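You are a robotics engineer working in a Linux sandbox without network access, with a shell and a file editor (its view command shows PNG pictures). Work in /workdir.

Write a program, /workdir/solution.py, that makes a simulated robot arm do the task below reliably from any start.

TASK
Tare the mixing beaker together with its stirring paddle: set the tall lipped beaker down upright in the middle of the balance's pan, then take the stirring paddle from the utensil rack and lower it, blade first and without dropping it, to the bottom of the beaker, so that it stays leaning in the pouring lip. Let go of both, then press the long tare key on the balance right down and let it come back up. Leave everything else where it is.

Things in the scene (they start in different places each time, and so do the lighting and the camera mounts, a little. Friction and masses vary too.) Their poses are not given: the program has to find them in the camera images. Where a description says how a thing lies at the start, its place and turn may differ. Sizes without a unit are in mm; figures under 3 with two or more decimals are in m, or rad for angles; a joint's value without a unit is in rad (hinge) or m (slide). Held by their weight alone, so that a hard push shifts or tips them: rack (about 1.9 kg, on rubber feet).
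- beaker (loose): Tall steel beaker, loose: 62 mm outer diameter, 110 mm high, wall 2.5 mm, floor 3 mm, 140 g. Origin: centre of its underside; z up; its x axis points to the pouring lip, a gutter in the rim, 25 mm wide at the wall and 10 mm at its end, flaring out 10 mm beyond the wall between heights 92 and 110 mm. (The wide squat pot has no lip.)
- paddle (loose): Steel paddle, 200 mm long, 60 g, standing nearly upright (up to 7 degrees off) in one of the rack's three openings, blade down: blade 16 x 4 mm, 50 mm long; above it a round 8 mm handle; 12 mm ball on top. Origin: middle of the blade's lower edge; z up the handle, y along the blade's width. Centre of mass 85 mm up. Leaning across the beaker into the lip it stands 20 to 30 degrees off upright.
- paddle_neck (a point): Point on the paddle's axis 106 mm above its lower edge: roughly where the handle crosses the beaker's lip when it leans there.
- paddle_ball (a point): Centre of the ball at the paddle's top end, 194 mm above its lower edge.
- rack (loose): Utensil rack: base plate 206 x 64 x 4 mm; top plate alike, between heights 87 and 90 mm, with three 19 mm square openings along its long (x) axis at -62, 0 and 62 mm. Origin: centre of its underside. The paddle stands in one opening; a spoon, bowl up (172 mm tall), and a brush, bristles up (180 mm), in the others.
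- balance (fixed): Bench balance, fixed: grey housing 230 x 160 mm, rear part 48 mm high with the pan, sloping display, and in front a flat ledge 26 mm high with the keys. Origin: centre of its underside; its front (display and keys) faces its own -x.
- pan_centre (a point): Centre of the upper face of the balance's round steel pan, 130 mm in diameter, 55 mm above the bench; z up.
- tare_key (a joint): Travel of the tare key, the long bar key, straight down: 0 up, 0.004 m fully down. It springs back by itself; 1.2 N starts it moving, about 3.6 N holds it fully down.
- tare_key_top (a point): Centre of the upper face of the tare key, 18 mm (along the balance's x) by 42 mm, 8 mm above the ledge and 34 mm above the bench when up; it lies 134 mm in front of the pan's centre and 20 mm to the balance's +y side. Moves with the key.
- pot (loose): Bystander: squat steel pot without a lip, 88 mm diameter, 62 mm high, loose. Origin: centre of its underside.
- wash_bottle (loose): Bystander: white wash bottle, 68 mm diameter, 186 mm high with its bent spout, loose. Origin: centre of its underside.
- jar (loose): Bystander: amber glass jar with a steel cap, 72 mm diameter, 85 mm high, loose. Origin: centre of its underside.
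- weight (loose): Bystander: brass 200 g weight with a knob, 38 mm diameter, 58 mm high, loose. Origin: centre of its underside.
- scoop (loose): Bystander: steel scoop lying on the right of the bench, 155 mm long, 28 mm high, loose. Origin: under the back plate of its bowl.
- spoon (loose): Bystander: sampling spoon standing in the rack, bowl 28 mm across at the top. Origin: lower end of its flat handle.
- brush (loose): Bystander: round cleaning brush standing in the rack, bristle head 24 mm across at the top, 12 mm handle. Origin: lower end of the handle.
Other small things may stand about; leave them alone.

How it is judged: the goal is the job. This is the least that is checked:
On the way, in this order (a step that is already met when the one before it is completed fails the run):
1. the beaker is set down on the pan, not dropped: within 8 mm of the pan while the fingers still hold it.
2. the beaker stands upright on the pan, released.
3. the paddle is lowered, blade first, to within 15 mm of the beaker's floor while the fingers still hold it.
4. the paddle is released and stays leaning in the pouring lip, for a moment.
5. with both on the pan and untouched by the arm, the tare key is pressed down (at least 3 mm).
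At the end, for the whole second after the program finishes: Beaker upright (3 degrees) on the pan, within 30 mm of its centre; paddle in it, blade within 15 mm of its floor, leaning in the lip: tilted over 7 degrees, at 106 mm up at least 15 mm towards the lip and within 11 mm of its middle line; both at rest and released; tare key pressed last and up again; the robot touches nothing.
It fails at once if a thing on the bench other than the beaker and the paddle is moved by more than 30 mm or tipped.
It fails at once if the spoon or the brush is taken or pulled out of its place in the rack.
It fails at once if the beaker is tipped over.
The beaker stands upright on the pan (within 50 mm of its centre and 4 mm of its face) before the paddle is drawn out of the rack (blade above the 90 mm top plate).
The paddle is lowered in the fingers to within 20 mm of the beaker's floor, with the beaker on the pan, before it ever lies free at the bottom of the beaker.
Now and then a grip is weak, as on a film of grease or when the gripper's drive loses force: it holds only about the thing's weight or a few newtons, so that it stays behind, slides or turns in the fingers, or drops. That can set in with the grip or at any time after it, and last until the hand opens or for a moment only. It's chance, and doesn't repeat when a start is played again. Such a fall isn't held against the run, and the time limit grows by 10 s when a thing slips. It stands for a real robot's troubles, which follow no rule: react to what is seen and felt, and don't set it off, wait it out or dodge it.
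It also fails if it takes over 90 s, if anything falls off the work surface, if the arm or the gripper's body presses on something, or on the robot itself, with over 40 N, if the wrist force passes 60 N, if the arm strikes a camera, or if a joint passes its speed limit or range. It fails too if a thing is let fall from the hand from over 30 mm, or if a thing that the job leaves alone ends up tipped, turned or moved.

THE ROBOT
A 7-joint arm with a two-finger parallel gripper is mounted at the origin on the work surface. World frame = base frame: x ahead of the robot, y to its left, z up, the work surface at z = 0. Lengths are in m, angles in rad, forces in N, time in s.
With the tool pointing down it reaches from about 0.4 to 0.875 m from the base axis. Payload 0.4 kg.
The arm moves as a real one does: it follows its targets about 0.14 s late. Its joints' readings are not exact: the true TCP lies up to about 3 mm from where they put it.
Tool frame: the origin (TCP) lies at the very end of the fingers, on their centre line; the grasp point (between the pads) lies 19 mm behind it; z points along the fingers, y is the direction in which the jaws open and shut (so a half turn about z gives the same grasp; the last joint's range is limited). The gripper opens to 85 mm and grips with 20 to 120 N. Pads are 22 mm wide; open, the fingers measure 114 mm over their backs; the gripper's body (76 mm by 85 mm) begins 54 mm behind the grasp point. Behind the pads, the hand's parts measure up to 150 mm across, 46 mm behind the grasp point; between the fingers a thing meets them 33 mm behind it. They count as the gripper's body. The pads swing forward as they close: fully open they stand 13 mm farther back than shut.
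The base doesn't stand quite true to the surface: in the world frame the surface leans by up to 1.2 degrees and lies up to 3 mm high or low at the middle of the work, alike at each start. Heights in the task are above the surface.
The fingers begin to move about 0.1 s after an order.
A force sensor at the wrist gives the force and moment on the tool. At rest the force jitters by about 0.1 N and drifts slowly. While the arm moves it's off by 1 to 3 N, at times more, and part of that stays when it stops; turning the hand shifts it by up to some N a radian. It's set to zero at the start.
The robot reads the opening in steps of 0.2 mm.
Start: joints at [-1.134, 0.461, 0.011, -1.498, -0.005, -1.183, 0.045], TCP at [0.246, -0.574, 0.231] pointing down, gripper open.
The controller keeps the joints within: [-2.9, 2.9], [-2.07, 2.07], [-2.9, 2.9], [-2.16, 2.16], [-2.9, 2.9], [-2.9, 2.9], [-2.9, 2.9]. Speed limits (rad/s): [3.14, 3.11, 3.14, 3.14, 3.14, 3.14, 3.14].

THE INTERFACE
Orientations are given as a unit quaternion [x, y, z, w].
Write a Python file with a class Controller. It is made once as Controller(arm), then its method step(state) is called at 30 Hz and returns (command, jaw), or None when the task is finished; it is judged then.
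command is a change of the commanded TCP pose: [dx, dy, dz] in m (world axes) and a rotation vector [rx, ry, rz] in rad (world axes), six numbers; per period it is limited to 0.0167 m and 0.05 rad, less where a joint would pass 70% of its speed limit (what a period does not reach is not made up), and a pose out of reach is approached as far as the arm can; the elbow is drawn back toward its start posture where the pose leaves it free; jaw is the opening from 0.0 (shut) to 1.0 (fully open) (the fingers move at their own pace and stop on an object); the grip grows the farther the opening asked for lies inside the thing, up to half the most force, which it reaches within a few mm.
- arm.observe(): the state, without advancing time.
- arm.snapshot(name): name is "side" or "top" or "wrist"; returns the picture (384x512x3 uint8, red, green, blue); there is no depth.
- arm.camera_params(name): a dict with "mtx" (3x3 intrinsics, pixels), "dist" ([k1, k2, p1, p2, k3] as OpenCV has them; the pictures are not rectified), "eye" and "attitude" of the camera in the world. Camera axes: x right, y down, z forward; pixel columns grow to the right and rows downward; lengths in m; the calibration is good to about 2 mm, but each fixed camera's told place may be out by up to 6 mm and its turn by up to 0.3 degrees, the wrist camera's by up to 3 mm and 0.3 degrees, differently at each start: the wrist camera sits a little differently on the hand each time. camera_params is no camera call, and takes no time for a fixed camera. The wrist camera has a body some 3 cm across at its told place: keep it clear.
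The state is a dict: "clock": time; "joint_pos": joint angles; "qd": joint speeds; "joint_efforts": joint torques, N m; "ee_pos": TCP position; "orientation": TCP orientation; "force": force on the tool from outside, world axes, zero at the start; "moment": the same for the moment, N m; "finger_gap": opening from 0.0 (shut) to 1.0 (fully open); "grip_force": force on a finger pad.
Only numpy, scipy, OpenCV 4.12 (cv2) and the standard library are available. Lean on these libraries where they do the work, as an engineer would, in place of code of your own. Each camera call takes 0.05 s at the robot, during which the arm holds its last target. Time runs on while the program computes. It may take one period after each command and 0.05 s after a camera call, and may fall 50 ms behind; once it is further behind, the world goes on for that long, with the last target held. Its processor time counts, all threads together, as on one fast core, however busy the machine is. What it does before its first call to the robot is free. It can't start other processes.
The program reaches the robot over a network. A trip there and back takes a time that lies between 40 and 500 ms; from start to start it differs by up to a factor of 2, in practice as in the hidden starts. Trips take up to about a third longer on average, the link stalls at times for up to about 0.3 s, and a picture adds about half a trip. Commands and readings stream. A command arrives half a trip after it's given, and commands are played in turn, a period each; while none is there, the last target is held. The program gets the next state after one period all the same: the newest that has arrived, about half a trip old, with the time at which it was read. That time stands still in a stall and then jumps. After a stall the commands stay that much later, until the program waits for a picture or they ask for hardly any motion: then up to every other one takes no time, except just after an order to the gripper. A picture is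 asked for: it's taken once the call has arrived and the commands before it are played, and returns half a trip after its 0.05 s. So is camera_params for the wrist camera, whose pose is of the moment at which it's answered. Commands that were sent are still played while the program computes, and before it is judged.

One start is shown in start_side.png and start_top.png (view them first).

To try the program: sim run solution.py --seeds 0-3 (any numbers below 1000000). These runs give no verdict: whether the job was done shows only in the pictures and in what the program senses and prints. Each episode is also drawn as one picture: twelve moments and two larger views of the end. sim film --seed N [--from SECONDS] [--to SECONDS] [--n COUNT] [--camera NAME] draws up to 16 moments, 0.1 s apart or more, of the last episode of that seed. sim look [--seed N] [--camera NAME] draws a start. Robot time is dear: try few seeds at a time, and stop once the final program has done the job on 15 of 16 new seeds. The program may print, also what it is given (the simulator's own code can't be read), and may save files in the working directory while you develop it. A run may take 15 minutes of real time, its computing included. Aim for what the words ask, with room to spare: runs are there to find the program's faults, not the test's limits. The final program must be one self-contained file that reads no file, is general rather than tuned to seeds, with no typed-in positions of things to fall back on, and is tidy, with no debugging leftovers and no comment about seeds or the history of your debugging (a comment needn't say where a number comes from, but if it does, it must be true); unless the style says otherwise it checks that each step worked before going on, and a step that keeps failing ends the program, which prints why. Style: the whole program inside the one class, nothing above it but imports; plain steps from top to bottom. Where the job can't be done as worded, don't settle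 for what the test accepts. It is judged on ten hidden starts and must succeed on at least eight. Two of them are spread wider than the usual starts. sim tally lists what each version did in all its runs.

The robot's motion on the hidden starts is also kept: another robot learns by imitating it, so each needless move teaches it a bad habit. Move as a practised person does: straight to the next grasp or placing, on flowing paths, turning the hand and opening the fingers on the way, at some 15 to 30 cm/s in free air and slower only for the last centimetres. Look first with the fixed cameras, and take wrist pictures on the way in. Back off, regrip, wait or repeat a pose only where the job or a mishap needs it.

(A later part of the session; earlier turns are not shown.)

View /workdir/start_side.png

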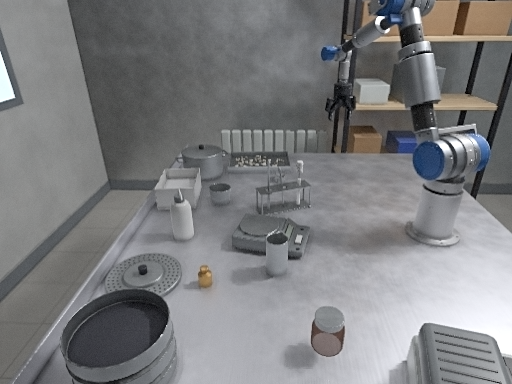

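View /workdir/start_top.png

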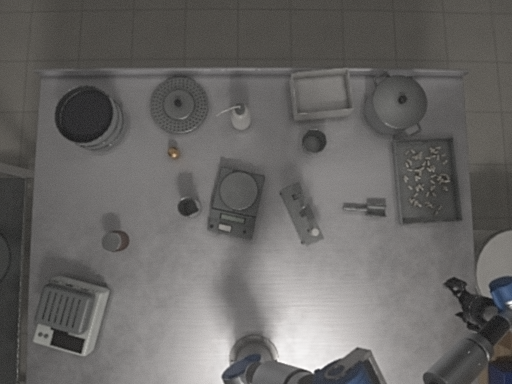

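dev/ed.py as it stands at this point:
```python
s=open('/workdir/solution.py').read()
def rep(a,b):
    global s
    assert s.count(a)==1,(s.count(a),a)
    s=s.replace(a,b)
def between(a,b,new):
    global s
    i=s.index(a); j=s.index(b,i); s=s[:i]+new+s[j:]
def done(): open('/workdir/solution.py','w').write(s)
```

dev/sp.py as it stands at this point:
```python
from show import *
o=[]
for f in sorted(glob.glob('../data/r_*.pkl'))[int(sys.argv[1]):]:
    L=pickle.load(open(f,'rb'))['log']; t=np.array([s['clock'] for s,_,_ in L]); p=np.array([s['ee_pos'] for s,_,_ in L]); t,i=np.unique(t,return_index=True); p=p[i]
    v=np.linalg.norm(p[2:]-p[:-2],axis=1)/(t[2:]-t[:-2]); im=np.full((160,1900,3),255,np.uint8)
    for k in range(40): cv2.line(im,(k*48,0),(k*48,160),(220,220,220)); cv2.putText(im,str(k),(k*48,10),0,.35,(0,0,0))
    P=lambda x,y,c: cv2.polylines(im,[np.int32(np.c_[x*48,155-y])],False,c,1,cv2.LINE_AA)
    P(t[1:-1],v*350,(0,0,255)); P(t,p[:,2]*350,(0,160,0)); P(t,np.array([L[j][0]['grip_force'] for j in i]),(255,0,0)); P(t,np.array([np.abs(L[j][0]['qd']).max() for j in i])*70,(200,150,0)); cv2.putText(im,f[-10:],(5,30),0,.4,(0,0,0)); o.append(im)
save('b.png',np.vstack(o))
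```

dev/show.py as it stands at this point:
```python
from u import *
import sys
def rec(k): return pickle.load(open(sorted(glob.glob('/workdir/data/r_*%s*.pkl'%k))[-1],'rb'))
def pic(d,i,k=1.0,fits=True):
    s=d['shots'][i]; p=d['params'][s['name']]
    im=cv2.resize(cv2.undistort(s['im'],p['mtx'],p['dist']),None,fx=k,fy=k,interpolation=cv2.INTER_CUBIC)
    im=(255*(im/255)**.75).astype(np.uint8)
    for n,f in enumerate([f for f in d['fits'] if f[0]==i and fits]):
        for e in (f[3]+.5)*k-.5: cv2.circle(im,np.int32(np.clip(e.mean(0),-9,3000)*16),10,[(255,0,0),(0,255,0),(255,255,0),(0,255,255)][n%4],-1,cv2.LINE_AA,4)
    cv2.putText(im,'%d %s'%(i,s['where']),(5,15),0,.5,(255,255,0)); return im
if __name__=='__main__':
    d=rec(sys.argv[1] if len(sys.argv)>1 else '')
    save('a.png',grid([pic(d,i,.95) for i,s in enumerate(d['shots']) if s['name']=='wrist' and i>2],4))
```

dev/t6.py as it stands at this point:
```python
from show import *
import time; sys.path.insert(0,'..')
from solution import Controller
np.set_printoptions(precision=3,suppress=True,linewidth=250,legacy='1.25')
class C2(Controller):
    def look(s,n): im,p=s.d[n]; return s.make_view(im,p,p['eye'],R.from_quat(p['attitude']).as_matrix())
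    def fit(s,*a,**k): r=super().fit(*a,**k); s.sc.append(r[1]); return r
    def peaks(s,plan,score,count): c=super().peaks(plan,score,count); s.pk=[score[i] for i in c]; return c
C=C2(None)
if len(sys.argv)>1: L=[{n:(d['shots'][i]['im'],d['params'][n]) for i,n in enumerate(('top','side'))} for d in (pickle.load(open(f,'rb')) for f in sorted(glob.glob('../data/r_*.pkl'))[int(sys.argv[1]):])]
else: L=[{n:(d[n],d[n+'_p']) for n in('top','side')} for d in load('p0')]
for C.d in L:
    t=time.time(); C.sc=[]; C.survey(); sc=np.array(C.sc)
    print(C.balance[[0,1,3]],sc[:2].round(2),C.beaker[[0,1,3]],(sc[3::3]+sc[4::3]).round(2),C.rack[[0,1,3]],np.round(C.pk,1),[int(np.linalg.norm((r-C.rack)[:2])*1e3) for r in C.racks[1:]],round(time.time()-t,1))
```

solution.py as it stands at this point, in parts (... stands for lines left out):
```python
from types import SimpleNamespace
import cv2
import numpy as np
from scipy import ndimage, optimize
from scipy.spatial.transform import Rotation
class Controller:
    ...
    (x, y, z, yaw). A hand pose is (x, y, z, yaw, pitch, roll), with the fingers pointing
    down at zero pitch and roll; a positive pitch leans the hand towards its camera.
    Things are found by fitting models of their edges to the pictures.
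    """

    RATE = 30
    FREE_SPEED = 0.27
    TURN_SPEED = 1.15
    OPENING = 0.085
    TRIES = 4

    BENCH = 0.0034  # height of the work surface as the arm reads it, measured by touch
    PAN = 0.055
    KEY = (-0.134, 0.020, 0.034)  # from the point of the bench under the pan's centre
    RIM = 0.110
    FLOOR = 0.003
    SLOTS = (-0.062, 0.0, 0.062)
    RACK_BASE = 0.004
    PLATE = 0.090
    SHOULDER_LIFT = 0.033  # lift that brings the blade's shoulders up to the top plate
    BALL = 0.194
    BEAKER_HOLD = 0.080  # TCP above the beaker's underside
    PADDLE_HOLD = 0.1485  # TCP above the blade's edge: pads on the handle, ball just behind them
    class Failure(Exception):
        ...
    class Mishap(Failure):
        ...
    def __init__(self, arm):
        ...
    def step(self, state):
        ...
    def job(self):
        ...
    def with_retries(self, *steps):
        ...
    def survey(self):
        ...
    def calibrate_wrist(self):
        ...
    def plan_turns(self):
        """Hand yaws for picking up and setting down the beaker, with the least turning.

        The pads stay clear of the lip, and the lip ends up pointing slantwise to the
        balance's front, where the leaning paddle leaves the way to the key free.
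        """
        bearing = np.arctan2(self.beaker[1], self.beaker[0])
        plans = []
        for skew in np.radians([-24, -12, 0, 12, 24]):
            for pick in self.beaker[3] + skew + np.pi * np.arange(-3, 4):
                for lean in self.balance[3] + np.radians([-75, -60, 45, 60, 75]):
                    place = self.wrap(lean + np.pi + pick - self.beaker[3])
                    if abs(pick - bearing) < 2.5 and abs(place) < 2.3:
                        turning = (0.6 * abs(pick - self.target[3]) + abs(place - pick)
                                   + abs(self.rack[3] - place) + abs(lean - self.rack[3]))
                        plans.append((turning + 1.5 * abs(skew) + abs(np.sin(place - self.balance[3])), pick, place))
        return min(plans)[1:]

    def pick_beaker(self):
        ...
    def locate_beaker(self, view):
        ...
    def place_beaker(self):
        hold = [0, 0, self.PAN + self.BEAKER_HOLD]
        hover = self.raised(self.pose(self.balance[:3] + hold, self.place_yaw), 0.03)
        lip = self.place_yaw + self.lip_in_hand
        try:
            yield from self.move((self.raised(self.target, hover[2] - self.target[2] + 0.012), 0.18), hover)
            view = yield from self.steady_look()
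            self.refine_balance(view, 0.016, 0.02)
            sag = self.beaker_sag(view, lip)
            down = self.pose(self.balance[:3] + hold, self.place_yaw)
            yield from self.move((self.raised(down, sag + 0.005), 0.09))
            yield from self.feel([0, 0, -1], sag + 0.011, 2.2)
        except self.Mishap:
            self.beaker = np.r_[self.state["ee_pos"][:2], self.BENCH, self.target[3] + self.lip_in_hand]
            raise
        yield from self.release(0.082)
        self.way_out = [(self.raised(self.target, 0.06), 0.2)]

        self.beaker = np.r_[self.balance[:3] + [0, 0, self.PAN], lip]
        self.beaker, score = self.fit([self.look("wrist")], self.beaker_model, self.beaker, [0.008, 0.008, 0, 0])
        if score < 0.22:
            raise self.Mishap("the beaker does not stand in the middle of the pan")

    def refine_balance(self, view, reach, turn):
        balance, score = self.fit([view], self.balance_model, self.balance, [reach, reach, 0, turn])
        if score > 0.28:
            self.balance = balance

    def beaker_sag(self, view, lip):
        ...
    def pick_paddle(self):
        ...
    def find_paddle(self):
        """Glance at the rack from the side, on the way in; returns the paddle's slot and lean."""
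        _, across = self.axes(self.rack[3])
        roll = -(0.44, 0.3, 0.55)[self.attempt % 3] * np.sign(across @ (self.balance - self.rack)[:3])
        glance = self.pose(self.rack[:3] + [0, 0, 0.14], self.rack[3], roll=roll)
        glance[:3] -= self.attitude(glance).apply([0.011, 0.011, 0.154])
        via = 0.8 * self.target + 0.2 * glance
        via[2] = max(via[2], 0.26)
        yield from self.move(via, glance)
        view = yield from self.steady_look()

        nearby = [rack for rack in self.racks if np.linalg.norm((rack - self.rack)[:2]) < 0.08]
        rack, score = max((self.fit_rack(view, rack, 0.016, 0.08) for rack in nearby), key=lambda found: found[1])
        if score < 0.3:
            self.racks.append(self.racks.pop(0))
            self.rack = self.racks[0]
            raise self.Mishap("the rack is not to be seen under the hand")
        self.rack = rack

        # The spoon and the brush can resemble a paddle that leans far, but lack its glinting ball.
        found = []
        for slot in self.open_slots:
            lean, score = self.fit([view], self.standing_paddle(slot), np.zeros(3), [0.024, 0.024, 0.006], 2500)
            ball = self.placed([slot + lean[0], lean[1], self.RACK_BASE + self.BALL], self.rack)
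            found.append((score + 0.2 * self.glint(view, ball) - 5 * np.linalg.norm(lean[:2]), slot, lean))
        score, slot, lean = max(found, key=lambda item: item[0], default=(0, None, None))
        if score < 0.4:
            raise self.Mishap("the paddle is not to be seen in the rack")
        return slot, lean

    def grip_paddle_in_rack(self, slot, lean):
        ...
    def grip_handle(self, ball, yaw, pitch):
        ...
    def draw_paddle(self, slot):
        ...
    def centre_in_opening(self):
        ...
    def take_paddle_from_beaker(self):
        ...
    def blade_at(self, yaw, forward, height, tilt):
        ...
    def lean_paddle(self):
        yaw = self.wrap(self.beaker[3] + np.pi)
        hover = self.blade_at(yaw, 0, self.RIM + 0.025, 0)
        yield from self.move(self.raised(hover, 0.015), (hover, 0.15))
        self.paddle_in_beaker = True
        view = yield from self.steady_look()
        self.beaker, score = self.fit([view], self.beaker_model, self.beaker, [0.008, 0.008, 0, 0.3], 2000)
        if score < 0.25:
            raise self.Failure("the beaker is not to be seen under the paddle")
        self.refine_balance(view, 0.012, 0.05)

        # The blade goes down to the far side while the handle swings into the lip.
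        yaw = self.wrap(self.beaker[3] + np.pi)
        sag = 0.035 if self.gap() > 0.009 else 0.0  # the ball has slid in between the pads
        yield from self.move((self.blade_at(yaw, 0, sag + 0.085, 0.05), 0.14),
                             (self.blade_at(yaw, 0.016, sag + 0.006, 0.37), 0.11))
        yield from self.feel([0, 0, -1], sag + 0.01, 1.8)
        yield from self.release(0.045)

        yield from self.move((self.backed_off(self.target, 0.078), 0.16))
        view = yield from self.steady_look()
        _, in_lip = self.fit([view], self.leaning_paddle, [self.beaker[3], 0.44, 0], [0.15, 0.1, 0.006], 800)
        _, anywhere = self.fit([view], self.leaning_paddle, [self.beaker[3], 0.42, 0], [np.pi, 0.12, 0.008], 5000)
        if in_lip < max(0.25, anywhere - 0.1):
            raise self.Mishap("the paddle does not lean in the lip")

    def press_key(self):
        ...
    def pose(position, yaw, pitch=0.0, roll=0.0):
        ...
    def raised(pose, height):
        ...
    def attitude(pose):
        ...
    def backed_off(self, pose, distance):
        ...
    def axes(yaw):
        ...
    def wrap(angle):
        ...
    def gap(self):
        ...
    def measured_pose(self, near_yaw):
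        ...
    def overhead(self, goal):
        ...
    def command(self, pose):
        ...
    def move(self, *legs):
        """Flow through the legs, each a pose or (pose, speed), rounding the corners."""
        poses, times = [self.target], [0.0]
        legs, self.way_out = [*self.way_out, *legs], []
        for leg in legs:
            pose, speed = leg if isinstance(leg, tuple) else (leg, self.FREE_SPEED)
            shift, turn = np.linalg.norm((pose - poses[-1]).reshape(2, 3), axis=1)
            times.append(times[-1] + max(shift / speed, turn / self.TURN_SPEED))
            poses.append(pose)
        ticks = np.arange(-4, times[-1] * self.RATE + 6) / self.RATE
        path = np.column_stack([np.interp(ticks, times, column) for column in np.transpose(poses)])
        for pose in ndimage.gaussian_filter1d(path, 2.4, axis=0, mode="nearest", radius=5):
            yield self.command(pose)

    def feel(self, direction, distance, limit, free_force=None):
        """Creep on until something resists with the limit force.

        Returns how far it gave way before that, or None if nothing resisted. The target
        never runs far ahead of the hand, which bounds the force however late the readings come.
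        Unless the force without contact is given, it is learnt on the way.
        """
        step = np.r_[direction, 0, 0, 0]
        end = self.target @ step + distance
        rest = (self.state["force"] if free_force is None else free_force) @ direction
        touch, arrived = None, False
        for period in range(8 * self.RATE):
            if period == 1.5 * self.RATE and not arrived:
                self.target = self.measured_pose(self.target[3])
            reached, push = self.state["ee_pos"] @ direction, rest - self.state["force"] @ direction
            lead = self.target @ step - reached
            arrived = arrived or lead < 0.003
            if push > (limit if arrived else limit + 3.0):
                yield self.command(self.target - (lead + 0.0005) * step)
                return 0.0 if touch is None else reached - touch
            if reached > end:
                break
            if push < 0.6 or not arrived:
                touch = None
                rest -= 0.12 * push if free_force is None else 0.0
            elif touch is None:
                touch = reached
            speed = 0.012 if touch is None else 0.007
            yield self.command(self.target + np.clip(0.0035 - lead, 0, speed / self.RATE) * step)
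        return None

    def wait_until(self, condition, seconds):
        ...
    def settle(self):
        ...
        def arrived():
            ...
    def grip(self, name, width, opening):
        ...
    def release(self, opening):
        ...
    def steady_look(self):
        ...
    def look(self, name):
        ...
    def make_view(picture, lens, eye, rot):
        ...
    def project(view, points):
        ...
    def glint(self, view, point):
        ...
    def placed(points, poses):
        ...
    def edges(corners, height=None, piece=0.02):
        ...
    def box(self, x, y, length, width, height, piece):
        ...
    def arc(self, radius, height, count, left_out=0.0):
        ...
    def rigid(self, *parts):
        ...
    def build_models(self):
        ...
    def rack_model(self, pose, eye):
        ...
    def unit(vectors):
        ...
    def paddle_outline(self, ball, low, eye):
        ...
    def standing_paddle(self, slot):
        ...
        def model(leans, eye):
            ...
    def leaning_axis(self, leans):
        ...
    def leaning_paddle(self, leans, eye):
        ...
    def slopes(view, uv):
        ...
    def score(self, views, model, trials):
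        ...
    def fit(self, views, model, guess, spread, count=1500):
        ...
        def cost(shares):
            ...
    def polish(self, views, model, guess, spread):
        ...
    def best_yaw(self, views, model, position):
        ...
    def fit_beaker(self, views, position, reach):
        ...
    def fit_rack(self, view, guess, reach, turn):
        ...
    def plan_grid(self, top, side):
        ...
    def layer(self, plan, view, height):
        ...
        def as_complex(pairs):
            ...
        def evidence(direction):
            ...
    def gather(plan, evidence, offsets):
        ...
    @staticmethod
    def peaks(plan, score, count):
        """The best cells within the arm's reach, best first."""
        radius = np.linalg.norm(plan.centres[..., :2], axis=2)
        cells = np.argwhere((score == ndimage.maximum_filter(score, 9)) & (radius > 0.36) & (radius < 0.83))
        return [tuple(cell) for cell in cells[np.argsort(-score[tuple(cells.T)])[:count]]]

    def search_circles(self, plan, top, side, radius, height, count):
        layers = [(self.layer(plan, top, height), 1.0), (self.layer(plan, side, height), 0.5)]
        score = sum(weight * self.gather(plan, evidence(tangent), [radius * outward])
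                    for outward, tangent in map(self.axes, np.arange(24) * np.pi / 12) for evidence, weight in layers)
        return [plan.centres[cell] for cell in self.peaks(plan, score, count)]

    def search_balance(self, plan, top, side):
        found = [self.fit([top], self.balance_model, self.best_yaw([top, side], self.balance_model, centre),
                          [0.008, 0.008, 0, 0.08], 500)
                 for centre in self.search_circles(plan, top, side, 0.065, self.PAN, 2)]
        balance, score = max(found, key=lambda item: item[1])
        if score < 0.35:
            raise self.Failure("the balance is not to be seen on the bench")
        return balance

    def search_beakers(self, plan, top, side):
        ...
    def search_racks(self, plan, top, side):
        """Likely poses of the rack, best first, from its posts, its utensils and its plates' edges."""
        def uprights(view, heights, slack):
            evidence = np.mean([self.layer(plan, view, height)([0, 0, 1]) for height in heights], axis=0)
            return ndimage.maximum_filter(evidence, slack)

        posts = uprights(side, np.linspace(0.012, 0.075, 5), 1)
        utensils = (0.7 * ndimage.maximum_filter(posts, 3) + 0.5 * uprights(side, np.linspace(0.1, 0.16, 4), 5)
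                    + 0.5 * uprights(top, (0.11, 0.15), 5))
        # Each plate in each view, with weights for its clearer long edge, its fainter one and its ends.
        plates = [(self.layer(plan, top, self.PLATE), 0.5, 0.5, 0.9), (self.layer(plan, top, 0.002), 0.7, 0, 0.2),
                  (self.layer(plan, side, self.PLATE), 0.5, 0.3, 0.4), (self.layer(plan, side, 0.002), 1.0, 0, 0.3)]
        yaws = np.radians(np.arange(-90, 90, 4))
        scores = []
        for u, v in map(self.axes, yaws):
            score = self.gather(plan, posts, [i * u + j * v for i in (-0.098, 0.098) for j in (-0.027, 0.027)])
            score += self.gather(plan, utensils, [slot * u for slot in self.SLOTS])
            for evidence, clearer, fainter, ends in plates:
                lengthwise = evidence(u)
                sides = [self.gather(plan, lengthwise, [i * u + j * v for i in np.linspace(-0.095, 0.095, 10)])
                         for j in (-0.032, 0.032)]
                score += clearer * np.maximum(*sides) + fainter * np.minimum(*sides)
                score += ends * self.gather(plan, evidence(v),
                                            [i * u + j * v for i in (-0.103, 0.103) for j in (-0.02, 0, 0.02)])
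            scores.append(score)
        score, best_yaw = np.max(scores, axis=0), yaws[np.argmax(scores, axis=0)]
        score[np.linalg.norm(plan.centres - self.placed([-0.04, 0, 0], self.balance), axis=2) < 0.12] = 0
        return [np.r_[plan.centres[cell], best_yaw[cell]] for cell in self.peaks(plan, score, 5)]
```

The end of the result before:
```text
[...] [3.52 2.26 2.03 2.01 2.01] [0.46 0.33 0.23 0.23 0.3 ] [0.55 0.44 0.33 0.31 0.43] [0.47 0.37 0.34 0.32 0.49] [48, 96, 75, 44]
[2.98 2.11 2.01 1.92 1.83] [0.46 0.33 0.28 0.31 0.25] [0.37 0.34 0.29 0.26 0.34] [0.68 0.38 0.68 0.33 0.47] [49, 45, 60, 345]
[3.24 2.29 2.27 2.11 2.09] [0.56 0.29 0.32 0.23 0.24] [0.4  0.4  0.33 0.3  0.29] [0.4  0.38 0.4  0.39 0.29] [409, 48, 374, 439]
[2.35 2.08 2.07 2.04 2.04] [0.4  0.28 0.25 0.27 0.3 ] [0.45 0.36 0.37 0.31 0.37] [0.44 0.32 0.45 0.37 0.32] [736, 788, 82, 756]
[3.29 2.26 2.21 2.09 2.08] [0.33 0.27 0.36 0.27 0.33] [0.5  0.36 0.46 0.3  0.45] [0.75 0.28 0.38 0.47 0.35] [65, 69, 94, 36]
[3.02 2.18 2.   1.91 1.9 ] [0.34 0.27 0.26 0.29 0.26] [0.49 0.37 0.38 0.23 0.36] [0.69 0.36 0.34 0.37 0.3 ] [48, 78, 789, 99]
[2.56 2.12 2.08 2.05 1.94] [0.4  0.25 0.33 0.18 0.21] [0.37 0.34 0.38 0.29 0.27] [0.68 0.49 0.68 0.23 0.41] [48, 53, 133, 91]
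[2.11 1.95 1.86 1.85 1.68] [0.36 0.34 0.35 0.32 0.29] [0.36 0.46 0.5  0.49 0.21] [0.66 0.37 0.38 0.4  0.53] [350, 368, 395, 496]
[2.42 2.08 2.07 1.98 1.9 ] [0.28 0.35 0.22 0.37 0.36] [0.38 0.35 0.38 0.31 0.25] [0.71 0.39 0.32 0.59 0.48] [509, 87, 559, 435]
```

```bash
cd /workdir/dev; python - <<'E'
from ed import *
between("    def search_circles","    def search_balance",'''    def circles(self, plan, view, radius, height):
        """For each centre, the evidence for a level circle around it."""
        evidence = self.layer(plan, view, height)
        return np.mean([self.gather(plan, evidence(tangent), [radius * outward])
                        for outward, tangent in map(self.axes, np.arange(24) * np.pi / 12)], axis=0)

    def search_circles(self, plan, top, side, radius, height, count):
        score = self.circles(plan, top, radius, height) + 0.5 * self.circles(plan, side, radius, height)
        return [plan.centres[cell] for cell in self.peaks(plan, score, count)]

''')
rep('''        # Each plate in each view''','''        brush = np.pad(ndimage.maximum_filter(self.circles(plan, top, 0.012, 0.18), 7), plan.margin)
        # Each plate in each view''')
rep('''            for evidence, clearer''','''            score += np.max([self.gather(plan, brush, [slot * u]) for slot in self.SLOTS], axis=0)
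            for evidence, clearer''')
rep('''            yield from self.move((self.raised(self.target, hover[2] - self.target[2] + 0.012), 0.18), hover)
''','''            yield from self.carry_beaker(hover)
''')
rep('''    def refine_balance(''','''    def carry_beaker(self, hover):
        """Lift and carry; if the grip is felt to fail before the beaker has left its place, set it back."""
        start = self.target
        for command in self.move((self.raised(start, hover[2] - start[2] + 0.012), 0.18), hover):
            yield command
            lift = self.target[2] - start[2]
            if self.state["grip_force"] < 20 and lift < 0.07:
                yield from self.settle()
                yield from self.feel([0, 0, -1], lift + 0.001, 1.6)
                raise self.Mishap("the grip on the beaker went weak")

    def refine_balance(''')
rep("abs(np.sin(place - self.balance[3])), pick, place))","2 * np.sin(place - self.balance[3]) ** 2, pick, place))")
rep('''        balance's front, where the leaning paddle leaves the way to the key free.
''','''        balance's front, where the leaning paddle leaves the way to the key free.
        On the pan the fingers had better open sideways than towards what stands behind it.
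''')
rep('''                        plans.append((turning + 1.5 * abs(skew) + 2 * np.sin(place - self.balance[3]) ** 2, pick, place))''','''                        awkward = 1.5 * abs(skew) + 2 * np.sin(place - self.balance[3]) ** 2
                        plans.append((turning + awkward, pick, place))''')
rep('''            times.append(times[-1] + max(shift / speed, turn / self.TURN_SPEED))
''','''            wrist = np.linalg.norm((self.backed_off(pose, 0.3) - self.backed_off(poses[-1], 0.3))[:3])
            times.append(times[-1] + max(shift / speed, turn / self.TURN_SPEED, wrist / self.WRIST_SPEED))
''')
rep('''    TURN_SPEED = 1.15
''','''    WRIST_SPEED = 0.36
    TURN_SPEED = 1.15
''')
rep("arrived = arrived or lead < 0.003","arrived = arrived or (lead < 0.003 and self.speed < 0.025)")
between("        rack, score = max((self.fit_rack(view, rack","        # The spoon and the brush can",'''        self.rack, rack_score = max((self.fit_rack(view, rack, 0.016, 0.08) for rack in nearby), key=lambda item: item[1])

''')
rep('''        if score < 0.4:
            raise self.Mishap("the paddle is not to be seen in the rack")''','''        if score < 0.4 or rack_score < 0.24:
            if rack_score < 0.33:
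                self.racks.append(self.racks.pop(0))
                self.rack = self.racks[0]
            raise self.Mishap("no rack with the paddle in it is to be seen under the hand")''')
rep("sag + 0.006, 0.37), 0.11))\n        yield from self.feel([0, 0, -1], sag + 0.01, 1.8)","sag + 0.005, 0.37), 0.11))\n        yield from self.feel([0, 0, -1], sag + 0.012, 1.8)")
done()
E
cat > t13.py <<'E'
import sys; sys.argv=sys.argv[:1]
src=open('t6.py').read(); exec(src[:src.index('for C.d in L')])
L+=[{n:(d['shots'][i]['im'],d['params'][n]) for i,n in enumerate(('top','side'))} for d in (pickle.load(open(f,'rb')) for f in sorted(glob.glob('../data/r_*.pkl'))[-8:])]
np.set_printoptions(precision=2)
for C.d in L:
    C.sc=[]; C.survey(); C.target=np.array([.246,-.574,.23,-1.166,0,0]); print(np.round(C.rack[[0,1,3]]*1000),np.array(C.pk),[int(np.linalg.norm((r-C.rack)[:2])*1e3) for r in C.racks[1:]],len(C.other_beakers),np.degrees(C.plan_turns()).round())
E
OMP_NUM_THREADS=1 python t13.py
```

```text
[ 588. -232.  454.] [3.14 2.35 2.29 2.29 2.28] [79, 288, 85, 322] 0 [61. 34.]
[ 424. -264.  244.] [3.34 2.5  2.47 2.43 2.39] [324, 44, 162, 51] 0 [-81.  19.]
[ 568. -304.  105.] [3.31 2.51 2.4  2.38 2.37] [103, 44, 212, 508] 0 [169.   9.]
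[ 444. -400. -244.] [2.68 2.62 2.49 2.35 2.31] [32, 64, 520, 436] 0 [-86. -34.]
[ 628. -272.  175.] [3.29 2.72 2.48 2.43 2.36] [44, 149, 112, 219] 0 [-12.   9.]
[ 432.  388. -175.] [3.47 2.51 2.44 2.36 2.33] [64, 78, 68, 835] 0 [-130.  -42.]
[ 484.  288. -175.] [3.6  2.43 2.27 2.27 2.25] [99, 112, 592, 171] 0 [-167.  -39.]
[ 552. -260.  454.] [3.44 2.73 2.69 2.68 2.39] [49, 110, 388, 284] 0 [44. 26.]
[ 580.  212. -105.] [3.99 2.55 2.55 2.38 2.35] [52, 94, 467, 104] 0 [ -63. -127.]
[592. 260. 244.] [3.24 2.74 2.34 2.32 2.15] [91, 603, 69, 786] 1 [64. 29.]
[ 568. -164.  663.] [3.66 2.74 2.58 2.41 2.39] [68, 43, 69, 72] 0 [-65.  23.]
[ 400.  216. -244.] [3.3  2.31 2.21 2.15 2.15] [76, 78, 57, 82] 0 [3. 8.]
[ 644. -264.   35.] [3.86 2.96 2.8  2.79 2.73] [272, 299, 93, 80] 0 [-29.  11.]
[ 456. -224. -314.] [3.1  2.55 2.31 2.18 2.15] [76, 46, 44, 354] 0 [-90. -43.]
[ 580.  232. -105.] [3.84 2.42 2.37 2.35 2.3 ] [48, 90, 220, 60] 0 [-9. 32.]
[604. 232. -35.] [4.09 2.57 2.56 2.54 2.36] [401, 36, 44, 75] 0 [-87. -49.]
[ 576. -200. -244.] [3.77 2.8  2.49 2.43 2.39] [45, 50, 105, 171] 0 [29. 24.]
[ 516. -240. -244.] [3.55 2.63 2.55 2.47 2.42] [409, 48, 439, 48] 0 [117.  15.]
[464. 344.  35.] [2.82 2.45 2.41 2.4  2.4 ] [756, 720, 788, 96] 0 [ -38. -118.]
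[ 428.  200. -175.] [4.09 2.93 2.66 2.59 2.55] [72, 36, 65, 94] 0 [-84. -26.]
[548. 424. -35.] [3.75 2.61 2.48 2.38 2.34] [60, 48, 785, 76] 0 [-46. -47.]
[ 472. -268.  244.] [3.26 2.79 2.74 2.61 2.47] [53, 48, 117, 88] 0 [63. 28.]
[ 404. -204.  105.] [2.85 2.3  2.23 2.22 2.2 ] [369, 350, 395, 496] 0 [-11.  21.]
[ 440. -360.  524.] [3.23 2.75 2.65 2.41 2.4 ] [509, 559, 97, 87] 0 [-90.  29.]
```

```bash
cd /workdir; python dev/mk.py; sim run dev/run.py --seeds 200-205 | grep -v "drawn\|printed\|calibrate"; cd dev; python sp.py -6; python - <<'E'
from show import *
o=[]
for f in sorted(glob.glob('../data/r_*.pkl'))[-6:]:
    d=pickle.load(open(f,'rb'))
    for i in (-3,-1): o.append(pic(d,i%len(d['shots']),.93,i==-3)); cv2.putText(o[-1],f[-10:],(300,15),0,.5,(255,255,0))
save('a.png',grid(o,4))
E
```

View /workdir/pics/a.png

View /workdir/pics/b.png

```text
seed 200: ran (29.72 s, 0.85 s of it while the program computed)
  peaks (forces smoothed over 0.04 s; joint_speed as a share of its limit): {'wrist_N': 21.78, 'joint_speed': 0.4}
    
    pick_beaker 0.63 0.65
    place_beaker 0.40 0.27 0.30 [feel 0.0 at -7.1] 0.41
    pick_paddle 0.43 0.20 0.29 0.31 0.26 0.62 0.45 0.37 [feel None at 14.1]
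    lean_paddle 0.63 0.68 [feel 0.3 at -4.9] 0.47 0.47 [feel 4.1 at -7.9]Done: beaker and paddle are on the pan and the tare key was pressed.
    beaker grip force 10/50 pct [65.0767 65.0894]; paddle grip force 10/50 pct [58.3205 58.3312]; saved /workdir/data/r_1799226752_100881.pkl
seed 201: ran (32.22 s, 0.97 s of it while the program computed)
  peaks (forces smoothed over 0.04 s; joint_speed as a share of its limit): {'wrist_N': 17.73, 'joint_speed': 0.49}
    
    pick_beaker 0.62 0.64
    place_beaker 0.37 0.30 0.30 [feel 0.0 at -7.0] 0.48
    pick_paddle 0.41 0.28 0.21 0.28 0.20 0.60 0.48 0.38 0.27 [feel None at 14.1]
    lean_paddle 0.66 0.70 [feel 0.3 at -7.7] 0.54 0.53 [feel 3.9 at -7.9]Done: beaker and paddle are on the pan and the tare key was pressed.
    beaker grip force 10/50 pct [63.7685 65.1057]; paddle grip force 10/50 pct [58.411  58.4206]; saved /workdir/data/r_1799226755_101807.pkl
seed 202: ran (33.99 s, 0.92 s of it while the program computed)
  peaks (forces smoothed over 0.04 s; joint_speed as a share of its limit): {'wrist_N': 17.05, 'joint_speed': 0.35}
    
    pick_beaker 0.61 0.65
    place_beaker 0.35 0.23 0.27 [feel 0.0 at -9.5] 0.35
    pick_paddle 0.46 0.27 0.33 0.22 0.22 0.35 0.59 0.29 [feel None at 14.1]
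    lean_paddle 0.54 0.62 [feel 0.2 at -6.6] 0.41 0.41 [feel 4.0 at -7.7]Done: beaker and paddle are on the pan and the tare key was pressed.
    beaker grip force 10/50 pct [65.009  65.0493]; paddle grip force 10/50 pct [58.4178 58.4518]; saved /workdir/data/r_1799226760_101902.pkl
seed 203: ran (32.07 s, 0.72 s of it while the program computed)
  peaks (forces smoothed over 0.04 s; joint_speed as a share of its limit): {'wrist_N': 14.82, 'joint_speed': 0.31}
    
    pick_beaker 0.63 0.66
    place_beaker 0.42 0.41 0.40 [feel 0.0 at -5.9] 0.42
    pick_paddle 0.39 0.30 0.43 0.55 0.21 [feel None at 14.1]
    lean_paddle 0.60 0.71 [feel 0.1 at -5.3] 0.36 0.36 [feel 4.2 at -8.7]Done: beaker and paddle are on the pan and the tare key was pressed.
    beaker grip force 10/50 pct [25.8105 65.0352]; paddle grip force 10/50 pct [58.3163 58.3257]; saved /workdir/data/r_1799226758_104942.pkl
seed 204: ran (26.93 s, 0.58 s of it while the program computed)
  peaks (forces smoothed over 0.04 s; joint_speed as a share of its limit): {'wrist_N': 16.46, 'joint_speed': 0.37}
    
    pick_beaker 0.57 0.61
    place_beaker 0.39 0.28 0.31 [feel 0.0 at -3.0] 0.32
    pick_paddle 0.48 0.43 0.71 0.41 0.44 [feel None at 14.0]
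    lean_paddle 0.58 0.65 [feel 0.2 at -5.7] 0.59 0.59 [feel 4.1 at -7.6]Done: beaker and paddle are on the pan and the tare key was pressed.
    beaker grip force 10/50 pct [64.5481 65.1092]; paddle grip force 10/50 pct [58.3225 58.3496]; saved /workdir/data/r_1799226852_94240.pkl
seed 205: ran (32.35 s, 0.81 s of it while the program computed)
  peaks (forces smoothed over 0.04 s; joint_speed as a share of its limit): {'wrist_N': 17.51, 'joint_speed': 0.36}
    
    pick_beaker 0.64 0.66
    place_beaker 0.38 0.24 0.33 [feel 0.0 at -19.1] 0.32
    pick_paddle 0.48 0.36 0.33 0.78 0.47 0.32 0.25 [feel None at 14.3]
    lean_paddle 0.62 0.65 [feel 0.2 at -10.0] 0.51 0.51 [feel 4.0 at -8.2]Done: beaker and paddle are on the pan and the tare key was pressed.
    beaker grip force 10/50 pct [65.1457 65.188 ]; paddle grip force 10/50 pct [58.4185 58.4445]; saved /workdir/data/r_1799226882_102200.pkl
6 run
```

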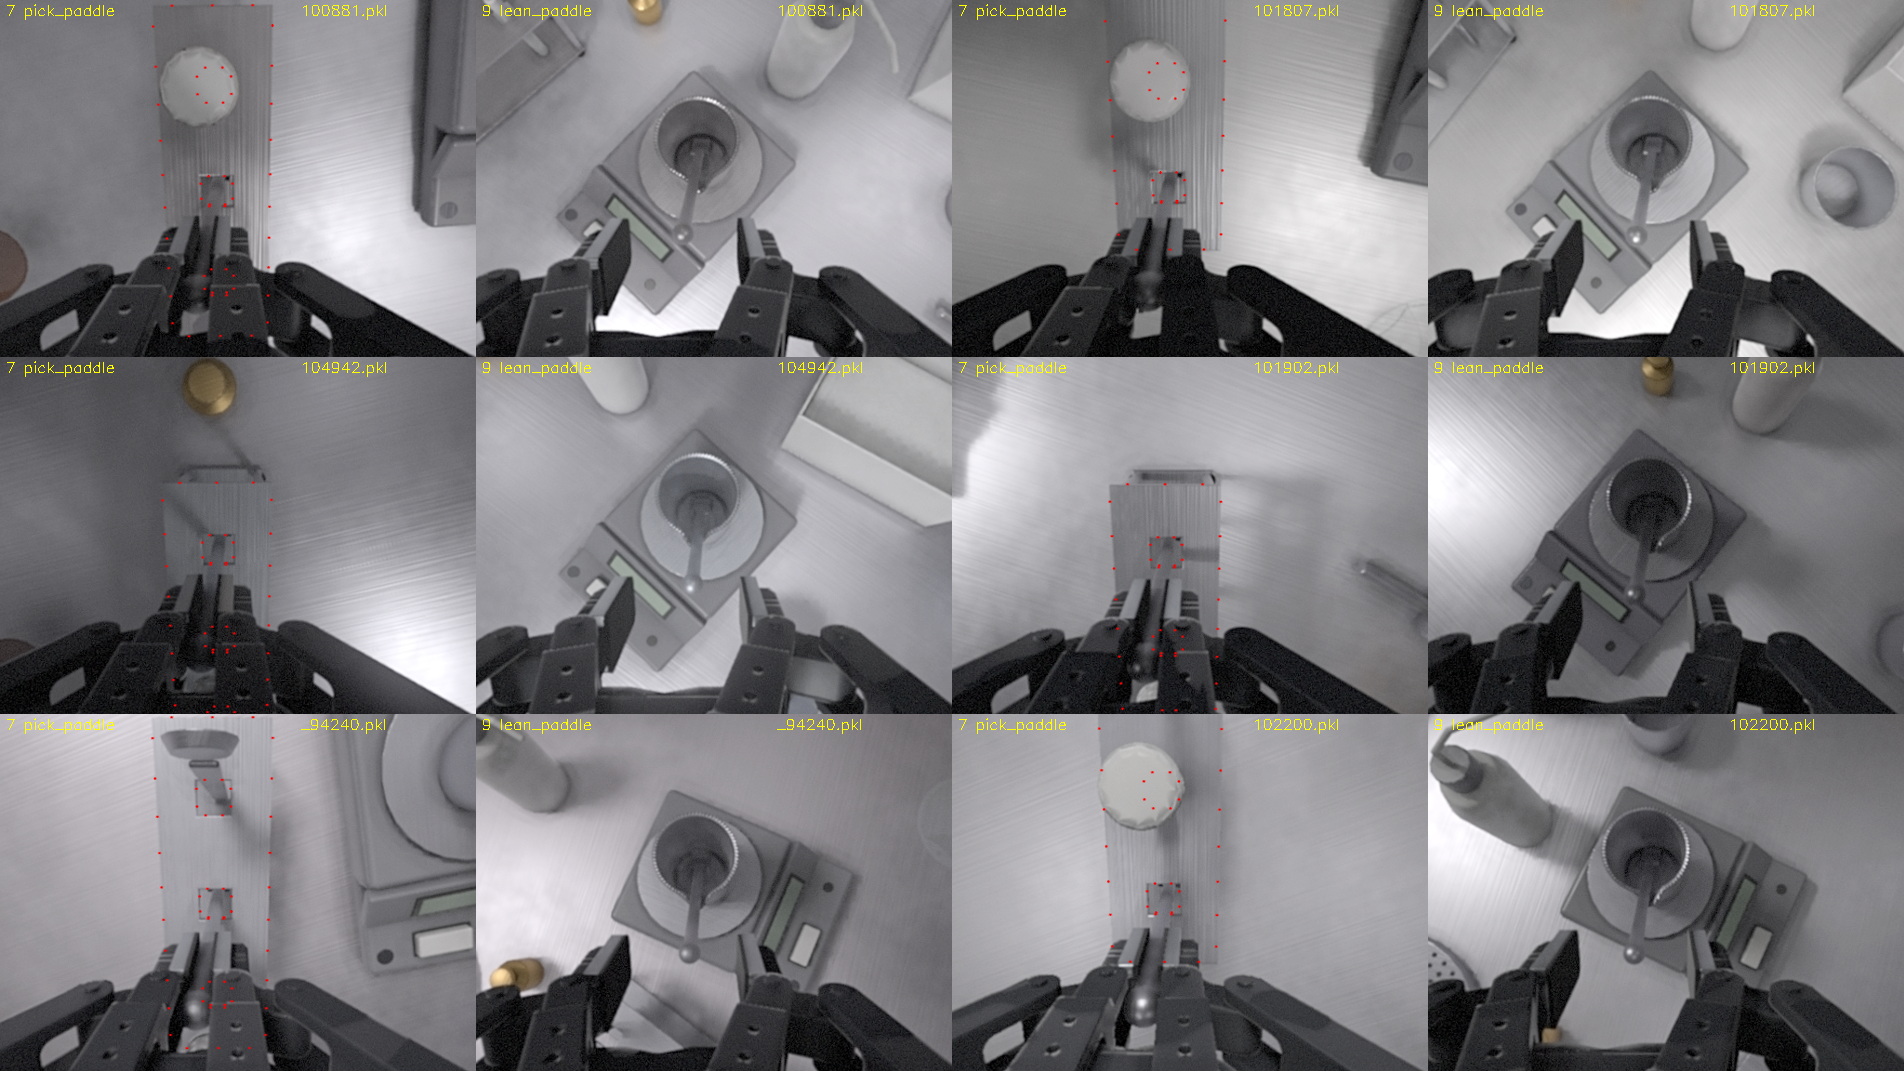

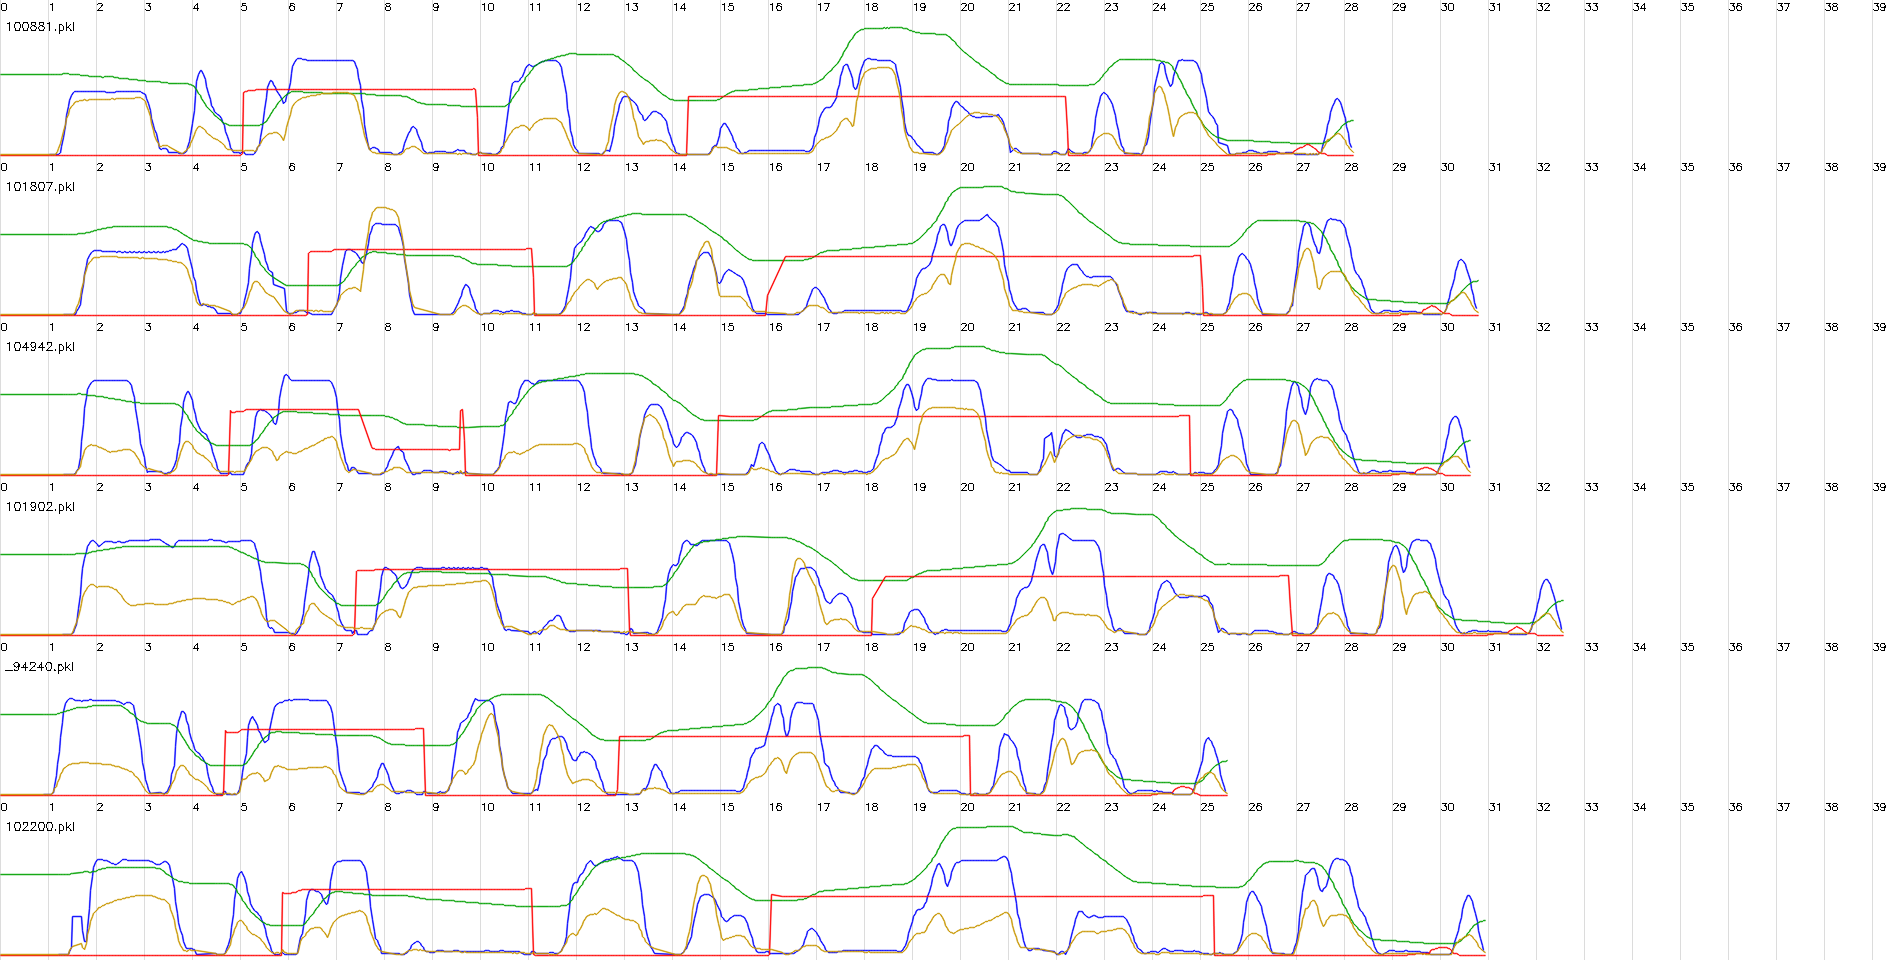

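```bash
cd /workdir/dev; python - <<'E'
from show import *
o=[]
for k in ('102200','92331','101902','93227'):
    d=rec(k); i=len(d['shots'])-6; d['fits']=[f for f in d['fits'] if f[0]==i][1:]; print([((f[1]-f[4])[:3]*1e3).round(1) for f in d['fits']]); o.append(pic(d,i,3.6)[520:,350:1300])
save('a.png',grid(o,2))
E
```

View /workdir/pics/a.png

```text
[array([ 2. ,  3.1, -0.6]), array([-2.5,  4.3, -1.6])]
[array([-0.3,  2.8, -1.6]), array([2.6, 2.5, 1.5])]
[array([-1.8,  0. , -0.7]), array([-3.7,  0.3, 10.5])]
[array([-0.4, -0.3,  0.2]), array([-0.7, -0.3, 14.1])]
```

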